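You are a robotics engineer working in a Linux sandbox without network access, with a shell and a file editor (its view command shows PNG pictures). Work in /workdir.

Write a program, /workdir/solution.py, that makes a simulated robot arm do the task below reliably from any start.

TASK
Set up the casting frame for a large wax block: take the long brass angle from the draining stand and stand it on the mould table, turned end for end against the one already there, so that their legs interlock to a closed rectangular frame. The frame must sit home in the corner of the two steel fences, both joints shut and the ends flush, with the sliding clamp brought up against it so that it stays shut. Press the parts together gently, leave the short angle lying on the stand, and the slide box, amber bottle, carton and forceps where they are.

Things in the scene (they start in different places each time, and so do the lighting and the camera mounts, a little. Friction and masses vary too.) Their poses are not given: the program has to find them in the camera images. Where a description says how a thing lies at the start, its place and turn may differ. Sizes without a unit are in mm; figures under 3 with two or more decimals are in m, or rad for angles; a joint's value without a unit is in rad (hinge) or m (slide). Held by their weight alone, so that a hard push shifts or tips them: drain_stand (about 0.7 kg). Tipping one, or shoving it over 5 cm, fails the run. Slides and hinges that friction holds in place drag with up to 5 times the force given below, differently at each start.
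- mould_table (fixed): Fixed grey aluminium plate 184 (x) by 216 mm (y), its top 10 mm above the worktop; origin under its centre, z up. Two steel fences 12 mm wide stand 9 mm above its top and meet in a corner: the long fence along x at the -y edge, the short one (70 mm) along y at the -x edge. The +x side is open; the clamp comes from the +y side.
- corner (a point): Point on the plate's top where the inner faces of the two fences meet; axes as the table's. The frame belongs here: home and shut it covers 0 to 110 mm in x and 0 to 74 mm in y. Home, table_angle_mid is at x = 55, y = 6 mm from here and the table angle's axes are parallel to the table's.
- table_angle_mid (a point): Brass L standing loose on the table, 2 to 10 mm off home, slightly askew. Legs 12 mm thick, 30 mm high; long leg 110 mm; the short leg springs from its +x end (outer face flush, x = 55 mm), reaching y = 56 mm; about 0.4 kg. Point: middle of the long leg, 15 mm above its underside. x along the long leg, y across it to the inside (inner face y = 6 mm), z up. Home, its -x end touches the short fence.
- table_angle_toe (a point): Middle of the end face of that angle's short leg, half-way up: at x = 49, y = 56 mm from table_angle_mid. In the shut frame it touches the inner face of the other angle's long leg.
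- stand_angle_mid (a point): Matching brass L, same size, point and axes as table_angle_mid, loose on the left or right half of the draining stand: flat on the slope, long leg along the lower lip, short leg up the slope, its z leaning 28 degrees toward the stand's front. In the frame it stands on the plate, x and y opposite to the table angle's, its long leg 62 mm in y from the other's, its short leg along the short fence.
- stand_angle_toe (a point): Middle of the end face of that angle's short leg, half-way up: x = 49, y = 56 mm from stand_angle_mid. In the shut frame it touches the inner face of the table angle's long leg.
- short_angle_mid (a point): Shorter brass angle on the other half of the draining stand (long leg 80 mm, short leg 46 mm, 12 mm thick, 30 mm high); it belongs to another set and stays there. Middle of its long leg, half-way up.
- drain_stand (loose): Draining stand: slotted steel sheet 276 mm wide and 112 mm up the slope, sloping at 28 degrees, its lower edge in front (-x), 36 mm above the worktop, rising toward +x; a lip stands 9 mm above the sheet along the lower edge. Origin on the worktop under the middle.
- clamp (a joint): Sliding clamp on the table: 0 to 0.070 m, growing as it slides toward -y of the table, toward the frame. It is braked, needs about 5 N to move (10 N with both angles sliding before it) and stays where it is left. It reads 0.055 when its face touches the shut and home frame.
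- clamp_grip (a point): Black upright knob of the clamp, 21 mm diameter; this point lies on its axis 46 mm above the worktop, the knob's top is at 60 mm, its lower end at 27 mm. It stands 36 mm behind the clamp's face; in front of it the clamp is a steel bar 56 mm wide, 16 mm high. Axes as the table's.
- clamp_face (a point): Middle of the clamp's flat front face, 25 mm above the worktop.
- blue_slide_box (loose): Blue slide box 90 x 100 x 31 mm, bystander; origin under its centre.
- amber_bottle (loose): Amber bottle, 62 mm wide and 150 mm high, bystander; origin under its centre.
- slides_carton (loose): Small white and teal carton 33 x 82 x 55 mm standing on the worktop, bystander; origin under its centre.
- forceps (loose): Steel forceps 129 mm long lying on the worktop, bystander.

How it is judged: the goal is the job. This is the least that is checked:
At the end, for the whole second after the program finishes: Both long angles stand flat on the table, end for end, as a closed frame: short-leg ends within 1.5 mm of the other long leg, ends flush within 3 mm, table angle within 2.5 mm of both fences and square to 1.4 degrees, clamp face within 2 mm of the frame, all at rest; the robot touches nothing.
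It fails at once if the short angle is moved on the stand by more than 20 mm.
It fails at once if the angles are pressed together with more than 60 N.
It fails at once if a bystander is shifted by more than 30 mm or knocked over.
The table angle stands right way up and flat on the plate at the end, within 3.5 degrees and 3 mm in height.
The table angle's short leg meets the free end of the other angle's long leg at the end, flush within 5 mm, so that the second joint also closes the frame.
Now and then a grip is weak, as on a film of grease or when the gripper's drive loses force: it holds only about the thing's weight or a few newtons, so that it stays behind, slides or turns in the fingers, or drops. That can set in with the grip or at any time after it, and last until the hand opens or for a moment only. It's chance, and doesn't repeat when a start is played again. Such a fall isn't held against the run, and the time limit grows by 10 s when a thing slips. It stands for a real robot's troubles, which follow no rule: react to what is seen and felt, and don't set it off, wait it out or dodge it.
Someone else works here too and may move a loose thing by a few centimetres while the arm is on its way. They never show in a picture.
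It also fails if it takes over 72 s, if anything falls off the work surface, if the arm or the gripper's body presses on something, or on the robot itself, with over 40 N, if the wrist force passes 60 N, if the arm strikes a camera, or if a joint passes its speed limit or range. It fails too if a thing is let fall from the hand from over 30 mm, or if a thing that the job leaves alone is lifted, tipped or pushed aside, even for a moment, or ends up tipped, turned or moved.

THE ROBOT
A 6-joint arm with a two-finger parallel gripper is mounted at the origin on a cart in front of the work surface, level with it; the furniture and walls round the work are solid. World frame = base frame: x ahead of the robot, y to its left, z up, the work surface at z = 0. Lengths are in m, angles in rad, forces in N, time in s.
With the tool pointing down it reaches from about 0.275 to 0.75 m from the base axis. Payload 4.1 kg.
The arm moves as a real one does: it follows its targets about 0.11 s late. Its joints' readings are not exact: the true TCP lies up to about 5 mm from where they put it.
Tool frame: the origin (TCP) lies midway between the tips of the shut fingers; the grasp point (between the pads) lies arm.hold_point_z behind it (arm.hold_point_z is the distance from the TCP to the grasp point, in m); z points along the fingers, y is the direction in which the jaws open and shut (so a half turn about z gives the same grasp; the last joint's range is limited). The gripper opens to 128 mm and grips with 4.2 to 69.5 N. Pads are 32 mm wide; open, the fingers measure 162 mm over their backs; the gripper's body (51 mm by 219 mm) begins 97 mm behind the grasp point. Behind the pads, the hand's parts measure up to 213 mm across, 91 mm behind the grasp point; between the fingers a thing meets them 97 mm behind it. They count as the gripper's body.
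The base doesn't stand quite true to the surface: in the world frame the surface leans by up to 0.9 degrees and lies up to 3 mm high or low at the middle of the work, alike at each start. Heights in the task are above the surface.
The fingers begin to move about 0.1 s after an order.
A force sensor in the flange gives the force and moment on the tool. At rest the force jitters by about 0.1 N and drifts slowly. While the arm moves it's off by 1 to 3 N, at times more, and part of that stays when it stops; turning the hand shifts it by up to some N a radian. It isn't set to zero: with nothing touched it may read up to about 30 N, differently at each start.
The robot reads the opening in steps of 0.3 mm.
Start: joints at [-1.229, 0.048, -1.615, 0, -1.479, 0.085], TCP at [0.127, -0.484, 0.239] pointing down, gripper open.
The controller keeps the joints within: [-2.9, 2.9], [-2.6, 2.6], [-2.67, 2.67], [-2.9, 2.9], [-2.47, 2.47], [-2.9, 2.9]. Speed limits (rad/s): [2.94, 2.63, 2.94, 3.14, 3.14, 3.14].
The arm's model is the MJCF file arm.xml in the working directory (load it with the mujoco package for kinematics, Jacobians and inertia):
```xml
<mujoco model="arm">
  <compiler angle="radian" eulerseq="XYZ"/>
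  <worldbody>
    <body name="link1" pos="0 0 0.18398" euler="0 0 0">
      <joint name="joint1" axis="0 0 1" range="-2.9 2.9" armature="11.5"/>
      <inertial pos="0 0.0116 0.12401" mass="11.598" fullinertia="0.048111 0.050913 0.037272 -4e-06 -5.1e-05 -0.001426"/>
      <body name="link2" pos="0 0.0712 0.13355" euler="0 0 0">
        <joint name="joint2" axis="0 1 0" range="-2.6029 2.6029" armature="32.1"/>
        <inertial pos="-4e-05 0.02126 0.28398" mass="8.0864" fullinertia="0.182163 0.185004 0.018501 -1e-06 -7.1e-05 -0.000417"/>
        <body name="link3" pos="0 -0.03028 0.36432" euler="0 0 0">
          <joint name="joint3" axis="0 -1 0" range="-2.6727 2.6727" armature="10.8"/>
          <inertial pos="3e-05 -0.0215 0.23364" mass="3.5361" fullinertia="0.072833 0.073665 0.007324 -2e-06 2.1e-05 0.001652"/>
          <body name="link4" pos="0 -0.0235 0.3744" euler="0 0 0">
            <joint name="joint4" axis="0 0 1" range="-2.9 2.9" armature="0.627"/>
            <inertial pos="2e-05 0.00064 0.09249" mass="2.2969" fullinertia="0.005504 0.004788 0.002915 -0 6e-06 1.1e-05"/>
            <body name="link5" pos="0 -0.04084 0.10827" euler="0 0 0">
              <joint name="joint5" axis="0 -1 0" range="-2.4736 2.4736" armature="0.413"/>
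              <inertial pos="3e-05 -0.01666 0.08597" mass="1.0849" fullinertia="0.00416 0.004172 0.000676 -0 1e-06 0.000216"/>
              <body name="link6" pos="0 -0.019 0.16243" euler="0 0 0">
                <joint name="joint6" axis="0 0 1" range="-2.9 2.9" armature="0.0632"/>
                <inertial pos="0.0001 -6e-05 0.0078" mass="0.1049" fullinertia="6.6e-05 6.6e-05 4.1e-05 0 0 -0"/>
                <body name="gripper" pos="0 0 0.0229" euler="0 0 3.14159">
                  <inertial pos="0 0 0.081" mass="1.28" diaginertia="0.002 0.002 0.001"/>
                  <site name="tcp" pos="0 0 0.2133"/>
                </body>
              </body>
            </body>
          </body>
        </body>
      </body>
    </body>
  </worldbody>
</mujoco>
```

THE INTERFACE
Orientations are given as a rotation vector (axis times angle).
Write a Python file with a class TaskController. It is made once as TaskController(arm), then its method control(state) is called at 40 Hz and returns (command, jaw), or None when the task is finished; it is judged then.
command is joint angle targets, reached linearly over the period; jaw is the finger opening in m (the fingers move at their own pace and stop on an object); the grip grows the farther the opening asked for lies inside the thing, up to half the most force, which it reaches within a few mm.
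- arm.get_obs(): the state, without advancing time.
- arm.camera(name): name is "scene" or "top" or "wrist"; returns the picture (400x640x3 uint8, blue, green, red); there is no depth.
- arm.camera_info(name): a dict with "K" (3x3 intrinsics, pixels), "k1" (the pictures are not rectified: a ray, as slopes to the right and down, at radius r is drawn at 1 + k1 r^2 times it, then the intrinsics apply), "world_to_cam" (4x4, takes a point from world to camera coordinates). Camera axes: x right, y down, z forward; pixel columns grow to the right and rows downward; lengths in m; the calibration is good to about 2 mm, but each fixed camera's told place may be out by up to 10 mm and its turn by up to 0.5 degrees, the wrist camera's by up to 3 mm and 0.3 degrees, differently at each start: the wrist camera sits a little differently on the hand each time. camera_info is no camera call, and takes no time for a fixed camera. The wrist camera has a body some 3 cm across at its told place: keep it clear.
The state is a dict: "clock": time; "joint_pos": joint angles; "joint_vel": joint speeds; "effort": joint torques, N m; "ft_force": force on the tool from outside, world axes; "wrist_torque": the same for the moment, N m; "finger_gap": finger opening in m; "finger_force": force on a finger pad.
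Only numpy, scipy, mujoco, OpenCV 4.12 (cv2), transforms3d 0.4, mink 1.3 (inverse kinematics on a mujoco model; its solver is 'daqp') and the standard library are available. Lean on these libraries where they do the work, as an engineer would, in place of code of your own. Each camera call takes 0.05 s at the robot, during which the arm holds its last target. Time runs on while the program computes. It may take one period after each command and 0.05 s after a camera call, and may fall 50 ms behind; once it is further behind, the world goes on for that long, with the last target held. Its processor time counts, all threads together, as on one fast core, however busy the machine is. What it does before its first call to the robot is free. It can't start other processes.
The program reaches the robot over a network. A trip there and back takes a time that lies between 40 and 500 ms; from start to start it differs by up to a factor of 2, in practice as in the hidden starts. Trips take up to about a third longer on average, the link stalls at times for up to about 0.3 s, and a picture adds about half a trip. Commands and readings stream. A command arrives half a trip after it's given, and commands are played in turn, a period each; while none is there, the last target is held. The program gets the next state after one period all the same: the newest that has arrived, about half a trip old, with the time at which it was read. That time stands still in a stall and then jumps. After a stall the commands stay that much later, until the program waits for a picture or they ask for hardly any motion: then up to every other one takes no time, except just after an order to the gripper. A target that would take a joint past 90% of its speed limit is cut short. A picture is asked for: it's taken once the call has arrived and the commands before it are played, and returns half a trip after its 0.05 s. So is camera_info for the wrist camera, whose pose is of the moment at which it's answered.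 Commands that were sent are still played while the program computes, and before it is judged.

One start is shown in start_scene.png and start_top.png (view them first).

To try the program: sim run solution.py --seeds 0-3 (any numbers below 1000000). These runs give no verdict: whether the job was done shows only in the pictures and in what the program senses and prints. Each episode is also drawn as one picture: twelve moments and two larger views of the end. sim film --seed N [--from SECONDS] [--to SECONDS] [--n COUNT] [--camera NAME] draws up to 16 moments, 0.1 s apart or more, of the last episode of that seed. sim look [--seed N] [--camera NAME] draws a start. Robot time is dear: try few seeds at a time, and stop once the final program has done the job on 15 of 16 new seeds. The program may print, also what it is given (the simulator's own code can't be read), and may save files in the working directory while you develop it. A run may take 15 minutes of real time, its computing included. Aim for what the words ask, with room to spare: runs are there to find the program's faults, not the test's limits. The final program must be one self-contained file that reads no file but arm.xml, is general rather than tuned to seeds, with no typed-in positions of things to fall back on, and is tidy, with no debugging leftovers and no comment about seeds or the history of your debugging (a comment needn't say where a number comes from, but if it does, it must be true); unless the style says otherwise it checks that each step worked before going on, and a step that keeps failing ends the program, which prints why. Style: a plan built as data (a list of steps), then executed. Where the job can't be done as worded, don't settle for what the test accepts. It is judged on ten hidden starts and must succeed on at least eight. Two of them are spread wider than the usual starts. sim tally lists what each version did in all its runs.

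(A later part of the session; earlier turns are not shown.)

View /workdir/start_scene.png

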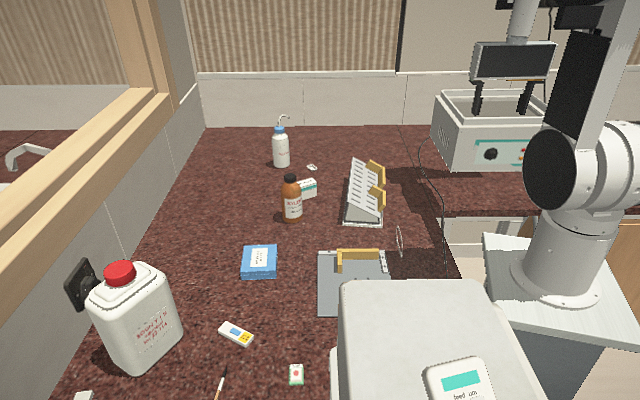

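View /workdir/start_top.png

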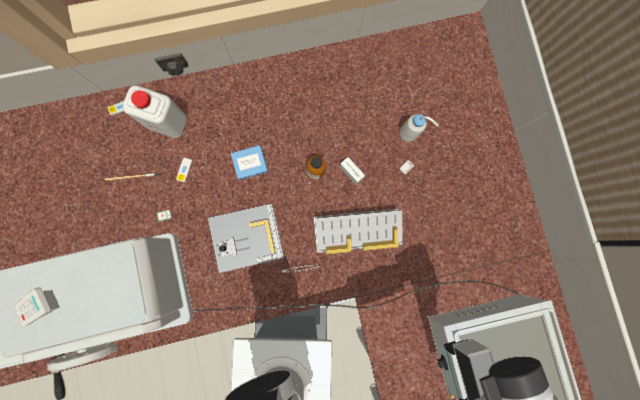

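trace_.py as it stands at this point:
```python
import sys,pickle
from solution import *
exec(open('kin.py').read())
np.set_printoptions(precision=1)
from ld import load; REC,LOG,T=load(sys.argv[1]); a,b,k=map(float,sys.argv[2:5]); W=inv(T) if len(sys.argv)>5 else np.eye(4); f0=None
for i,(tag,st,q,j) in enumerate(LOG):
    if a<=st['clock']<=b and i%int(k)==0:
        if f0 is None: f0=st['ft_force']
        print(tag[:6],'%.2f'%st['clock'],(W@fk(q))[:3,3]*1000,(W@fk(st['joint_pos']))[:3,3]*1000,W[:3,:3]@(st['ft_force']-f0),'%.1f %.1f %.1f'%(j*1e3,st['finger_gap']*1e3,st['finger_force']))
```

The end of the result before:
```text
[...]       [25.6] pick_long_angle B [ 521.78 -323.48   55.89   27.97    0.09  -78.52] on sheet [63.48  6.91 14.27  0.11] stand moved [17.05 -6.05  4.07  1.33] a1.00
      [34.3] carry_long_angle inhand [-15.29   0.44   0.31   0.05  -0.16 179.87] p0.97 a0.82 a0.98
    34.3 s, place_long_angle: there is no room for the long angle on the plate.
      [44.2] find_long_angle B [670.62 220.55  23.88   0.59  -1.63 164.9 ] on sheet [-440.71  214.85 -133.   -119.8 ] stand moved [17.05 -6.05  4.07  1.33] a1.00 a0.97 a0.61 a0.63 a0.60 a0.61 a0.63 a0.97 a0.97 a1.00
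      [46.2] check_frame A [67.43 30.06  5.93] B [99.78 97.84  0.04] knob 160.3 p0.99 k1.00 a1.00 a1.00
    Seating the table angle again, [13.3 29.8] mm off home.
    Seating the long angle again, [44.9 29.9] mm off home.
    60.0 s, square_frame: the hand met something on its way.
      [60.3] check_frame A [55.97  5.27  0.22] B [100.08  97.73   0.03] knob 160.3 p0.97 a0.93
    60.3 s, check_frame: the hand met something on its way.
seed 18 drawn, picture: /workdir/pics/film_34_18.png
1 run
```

```bash
cd /workdir && python trace_.py d/r_43846853529.pkl 57 61 2 t; python trace_.py d/r_43846853529.pkl 34 42 8 t
```

View /workdir/pics/film_34_18.png

```text
square 57.01 [105.1  97.7  23.4] [104.9  97.5  34.6] [0. 0. 0.] 34.0 34.0 0.0
square 57.06 [105.1  97.7  21.2] [104.8  97.5  31.3] [ 0.  -1.3  0.6] 34.0 34.0 0.0
square 57.11 [105.1  97.7  19.3] [104.8  97.5  28.1] [-0.8 -1.1  0.8] 34.0 34.0 0.0
square 57.15 [105.1  97.7  17.9] [104.7  97.4  25.7] [ 0.  -1.   1.7] 34.0 34.0 0.0
square 57.21 [105.1  97.7  16.7] [104.6  97.4  22.6] [ 0.3 -1.3  1.9] 34.0 34.0 0.0
square 57.26 [105.1  97.7  15.9] [104.7  97.4  20.5] [-1.3 -1.7  0.5] 34.0 34.0 0.0
square 57.31 [105.1  97.7  15.3] [104.6  97.4  18.7] [-0.8 -1.9  1. ] 34.0 34.0 0.0
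square 57.35 [105.1  97.7  14.9] [104.7  97.5  17.7] [-0.9 -1.7  0.5] 34.0 34.0 0.0
square 57.41 [105.1  97.7  14.6] [104.9  97.6  16.7] [-1.  -1.6  1. ] 34.0 34.0 0.0
square 57.45 [105.1  97.7  14.5] [105.   97.7  16.2] [-0.7 -1.4  0.6] 34.0 34.0 0.0
square 57.50 [105.1  97.7  14.4] [105.1  97.8  15.7] [-0.8 -2.1  0.4] 34.0 34.0 0.0
square 57.56 [105.1  97.7  14.4] [105.2  97.9  15.3] [-0.2 -2.   0.7] 34.0 34.0 0.0
square 57.60 [105.1  97.7  14.4] [105.2  97.9  15.1] [-0.4 -1.8  0.6] 6.0 34.0 0.0
square 57.66 [105.1  97.7  14.4] [105.2  97.9  14.9] [-0.8 -1.8  0.5] 6.0 34.0 0.0
square 57.70 [105.1  97.7  14.4] [105.2  97.9  14.8] [-0.5 -2.1  0.5] 6.0 34.0 0.0
square 57.76 [105.1  97.7  14.4] [105.2  97.9  14.7] [-0.5 -1.9  1. ] 6.0 34.0 0.0
square 57.81 [105.1  97.7  14.4] [105.2  97.9  14.7] [-0.7 -2.   0.6] 6.0 32.5 0.0
square 57.86 [105.1  97.7  14.4] [105.2  97.9  14.6] [-0.8 -2.   0.7] 6.0 25.3 0.0
square 57.89 [105.1  97.7  14.4] [105.2  97.9  14.6] [-0.5 -1.9  0.8] 6.0 19.2 0.0
square 57.96 [105.1  97.7  14.4] [105.2  97.8  14.6] [-1.1 -1.8  3.3] 6.0 11.8 34.7
square 58.01 [105.1  97.7  14.4] [105.2  97.8  14.6] [-1.3 -1.3  2.4] 6.0 11.8 34.7
square 58.05 [105.1  97.7  14.4] [105.2  97.8  14.6] [-1.4 -1.4  2.8] 6.0 11.8 34.7
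square 58.19 [105.1  97.7  14.4] [105.2  97.8  14.6] [-0.9 -1.5  3.2] 6.0 11.8 26.8
square 58.24 [105.1  97.7  14.6] [105.2  97.8  14.6] [-0.8 -1.5  3. ] 6.0 11.8 26.6
square 58.29 [105.1  97.6  14.8] [105.2  97.8  14.6] [-0.5 -1.4  3. ] 6.0 11.8 26.6
square 58.34 [105.1  97.3  15. ] [105.2  97.8  14.6] [-0.9 -1.5  3.4] 6.0 11.8 26.6
square 58.39 [105.1  96.9  15.3] [105.2  97.8  14.6] [-0.8 -1.5  3. ] 6.0 11.8 26.6
square 58.44 [105.1  96.2  15.6] [105.2  97.8  14.6] [-0.5 -1.4  3.2] 6.0 11.8 26.6
square 58.49 [105.1  95.3  15.8] [105.2  97.8  14.6] [-0.2 -0.9  3.1] 6.0 11.8 26.6
square 58.54 [105.1  94.2  16. ] [105.1  97.8  14.5] [-0.  -0.2  3.1] 6.0 11.8 26.6
square 58.58 [105.1  92.9  16.1] [105.   97.6  14.5] [-0.4 -0.5  2.3] 6.0 11.8 26.6
square 58.64 [105.1  91.4  16.2] [104.7  97.   14.5] [-0.8 -0.5 -0.7] 6.0 11.8 26.6
square 58.69 [105.1  90.   16.2] [104.5  95.9  14.6] [-0.8 -1.  -2. ] 6.0 11.8 26.6
square 58.73 [105.1  88.5  16.2] [104.2  94.8  14.6] [-1.4 -1.5 -2.2] 6.0 11.8 26.6
square 58.77 [105.1  87.   16.2] [104.   93.4  14.8] [-1.2 -1.5 -1.9] 6.0 11.8 26.6
square 58.84 [105.1  85.5  16.2] [104.2  91.4  15.3] [-1.5 -1.3 -2.2] 6.0 11.8 26.6
square 58.89 [105.1  84.   16.2] [104.4  90.   15.6] [-1.1 -0.4 -1.9] 6.0 11.8 26.6
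square 58.93 [105.1  82.5  16.2] [104.6  88.9  15.9] [-1.3 -0.5 -2.9] 6.0 11.8 26.6
square 58.93 [105.1  81.   16.2] [104.6  88.9  15.9] [-1.3 -0.5 -2.9] 6.0 11.8 26.6
square 59.04 [105.1  79.5  16.2] [105.   85.8  16.3] [-0.9 -1.5 -1.8] 6.0 11.8 26.6
square 59.09 [105.1  78.   16.2] [105.   84.4  16.3] [-1.1 -1.5 -1.3] 6.0 11.8 26.6
square 59.14 [105.1  76.5  16.2] [105.1  83.5  16.4] [-1.6  3.2 -0.9] 6.0 11.8 28.6
square 59.19 [105.   75.1  16.2] [105.5  83.   16.5] [-1.7  8.6 -0.2] 6.0 11.8 29.9
square 59.24 [104.7  73.8  16.2] [105.7  82.8  16.6] [-1.6 12.1 -0.2] 6.0 11.8 29.3
square 59.27 [104.3  72.7  16.2] [105.8  82.7  16.7] [-1.2 14.   0. ] 6.0 11.8 29.8
square 59.27 [103.7  71.8  16.2] [105.8  82.7  16.7] [-1.2 14.   0. ] 6.0 11.8 29.8
square 59.27 [102.8  71.2  16.2] [105.8  82.7  16.7] [-1.2 14.   0. ] 6.0 11.8 29.8
square 59.42 [101.7  70.8  16.2] [106.3  82.   17.8] [-1.3 26.3  2.5] 6.0 11.8 32.8
square 59.49 [100.4  70.6  16.2] [106.3  81.8  18.5] [-0.8 26.7  3.3] 6.0 11.8 31.1
square 59.54 [99.  70.5 16.2] [106.3  81.7  18.8] [-0.5 24.5  1.5] 6.0 11.8 60.0
square 59.58 [97.5 70.5 16.2] [106.3  81.6  18.8] [-1.3 27.1  2.2] 6.0 11.8 63.4
square 59.64 [96.  70.5 16.2] [106.4  81.6  18.7] [-0.2 30.7  4.4] 6.0 11.8 66.8
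square 59.69 [94.5 70.5 16.2] [106.3  81.6  18.7] [ 2.  33.4  6. ] 6.0 11.8 69.6
square 59.74 [93.  70.5 16.2] [106.1  81.5  18.9] [ 3.7 35.6  6. ] 6.0 11.8 72.2
square 59.79 [91.5 70.5 16.2] [105.8  81.4  19.4] [ 5.6 36.8  5.2] 6.0 11.8 74.0
square 59.84 [94.4 72.7 16.9] [105.5  81.4  19.8] [ 9.1 36.1  4.2] 6.0 11.8 72.8
square 59.89 [100.   77.1  18.2] [105.3  81.3  20.3] [14.9 35.3  3.9] 6.0 11.8 71.4
square 59.93 [105.7  81.4  19.6] [105.2  81.3  20.7] [17.6 34.9  4.4] 6.0 11.8 71.2
square 59.99 [105.6  81.4  19.9] [105.   81.2  21.3] [23.7 34.7  4. ] 6.0 11.8 70.2
square 60.04 [105.4  81.3  20.4] [104.9  81.1  21.8] [27.9 33.7  3.3] 6.0 11.8 69.3
square 60.09 [105.1  81.2  21. ] [104.7  81.   22.3] [29.7 32.9  4.7] 6.0 11.8 68.5
check_ 60.14 [105.   81.2  21.3] [104.4  81.   22.8] [27.5 26.1  2.9] 128.0 11.8 61.8
check_ 60.18 [104.8  81.1  21.9] [104.5  81.1  23.3] [16.5 16.  -0.1] 128.0 11.8 52.2
check_ 60.24 [104.5  81.   22.4] [104.8  81.3  23.7] [ 1.1  2.1 -2.6] 128.0 11.8 38.3
check_ 60.29 [104.5  81.   22.7] [106.   81.8  23. ] [-1.3 -0.1 -3.6] 128.0 11.8 35.4
check_ 60.34 [104.5  81.   23.4] [107.   82.1  21.6] [-0.1  2.1 -4.7] 128.0 11.8 38.1
check_ 60.39 [104.5  81.   24.9] [106.8  82.2  20.2] [ 0.8  9.1 -1.9] 128.0 11.8 44.5
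check_ 60.44 [104.4  80.9  27.5] [106.4  83.7  19.8] [ 1.2 27.5  6.3] 128.0 15.1 14.3
carry_ 34.11 [87.9 97.1 60.5] [88.2 97.  60.8] [0. 0. 0.] 6.0 11.8 34.7
place_ 34.55 [87.9 97.1 60. ] [87.9 97.  61.1] [0.9 0.1 0.1] 6.0 11.8 34.7
place_ 34.75 [87.9 97.1 58.3] [87.7 96.8 60.2] [ 0.  -0.1 -0. ] 6.0 11.8 34.7
place_ 34.95 [87.9 97.1 56.5] [88.1 97.2 58.7] [ 0.1 -0.3 -0.7] 6.0 11.8 34.7
place_ 35.15 [87.9 97.1 54.7] [87.9 97.  56.5] [ 1.   0.2 -0.5] 6.0 11.8 34.7
place_ 35.35 [87.9 97.1 52.9] [87.9 97.1 54.8] [ 0.9 -0.1 -0.1] 6.0 11.8 34.7
place_ 35.54 [87.9 97.1 51.1] [87.9 97.1 53. ] [ 1.  -0.1 -0.5] 6.0 11.8 34.7
place_ 35.75 [87.9 97.1 49.3] [87.9 97.1 51.1] [0.9 0.8 0.3] 6.0 11.8 34.7
place_ 35.94 [87.9 97.2 47.5] [87.9 97.1 49.4] [1.  0.6 0.3] 6.0 11.8 34.7
place_ 36.15 [87.9 97.2 45.7] [87.9 97.2 47.5] [0.6 0.5 0.1] 6.0 11.8 34.7
place_ 36.35 [87.9 97.2 43.9] [87.9 97.2 45.7] [0.4 0.3 0.1] 6.0 11.8 34.7
place_ 36.54 [87.9 97.2 42.1] [87.9 97.2 44. ] [ 0.4  0.7 -0.2] 6.0 11.8 34.7
place_ 36.75 [87.9 97.2 40.3] [87.9 97.2 42.1] [0.1 0.  0.5] 6.0 11.8 34.7
place_ 36.94 [87.9 97.2 38.5] [87.9 97.2 40.5] [ 0.5  0.3 -0.3] 6.0 11.8 34.7
place_ 37.15 [87.9 97.2 36.7] [87.9 97.2 38.6] [ 0.9  0.7 -0.1] 6.0 11.8 34.7
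place_ 37.35 [87.9 97.2 34.9] [87.9 97.2 36.8] [0.8 0.8 0.2] 6.0 11.8 34.7
place_ 37.55 [87.9 97.3 33.1] [87.9 97.2 35. ] [ 0.3  0.1 -0. ] 6.0 11.8 34.7
place_ 37.74 [87.9 97.3 31.3] [87.9 97.3 33.3] [ 0.7 -0.3 -0.6] 6.0 11.8 34.7
place_ 37.95 [87.8 97.3 29.5] [87.8 97.3 31.4] [-0.4 -0.2 -0.4] 6.0 11.8 34.7
place_ 38.15 [87.8 97.3 27.7] [87.8 97.3 29.6] [ 0.4  1.1 -0.7] 6.0 11.8 34.7
place_ 38.35 [87.8 97.3 25.9] [87.8 97.3 27.8] [ 0.7  0.3 -0.3] 6.0 11.8 34.7
place_ 38.55 [87.8 97.3 24.1] [87.8 97.3 26. ] [ 0.4  0.1 -0.8] 6.0 11.8 34.7
place_ 38.75 [87.8 97.3 22.3] [87.8 97.3 24.2] [0.6 0.1 0.4] 6.0 11.8 34.7
place_ 38.95 [87.8 97.3 20.5] [87.8 97.3 22.4] [ 1.  -0.2 -0.8] 6.0 11.8 34.7
place_ 39.15 [87.8 97.3 18.7] [87.8 97.3 20.6] [ 0.6  0.4 -0.5] 6.0 11.8 34.7
place_ 39.35 [87.8 97.4 16.9] [87.8 97.4 18.8] [ 0.4  0.7 -0. ] 6.0 11.8 34.7
place_ 39.55 [87.8 97.4 15.1] [87.8 97.4 17. ] [ 0.9  0.9 -0.4] 6.0 11.8 34.7
place_ 39.73 [87.8 97.4 13.3] [87.8 97.4 15.4] [ 0.5  0.1 -0. ] 6.0 11.8 34.7
place_ 39.95 [87.8 97.4 16. ] [88.1 97.6 14.3] [-1.2 -1.3 12.6] 6.0 11.8 34.8
place_ 40.15 [87.8 97.4 16. ] [87.7 97.3 14.9] [ 1.2  0.1 -0.2] 26.0 11.8 34.7
place_ 40.43 [87.8 97.4 16. ] [87.5 97.1 15.3] [1.  0.5 3.5] 26.0 14.3 0.0
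place_ 40.62 [87.8 97.4 18.5] [88.  97.5 16.4] [0.6 0.7 3.2] 26.0 25.9 0.0
place_ 40.83 [87.8 97.3 35.6] [87.4 97.  17.8] [ 0.3 -0.   2. ] 26.0 26.1 0.0
place_ 41.03 [87.9 97.3 58.5] [87.2 96.6 33.6] [-0.1  0.4  2.4] 26.0 26.1 0.0
place_ 41.23 [87.9 97.2 65.9] [89.4 98.1 59. ] [1.  1.3 2.7] 26.0 26.1 0.0
find_l 41.42 [87.9 97.2 68.8] [88.9 97.6 67.2] [0.7 0.8 3.7] 128.0 26.1 0.0
find_l 41.63 [87.8 97.  86.6] [86.9 96.1 67.3] [ 1.1 -0.5  3. ] 128.0 50.7 0.0
find_l 41.83 [ 87.2  96.  116.3] [86.8 96.  84.5] [ 0.3 -0.   1.7] 128.0 92.7 0.0
```

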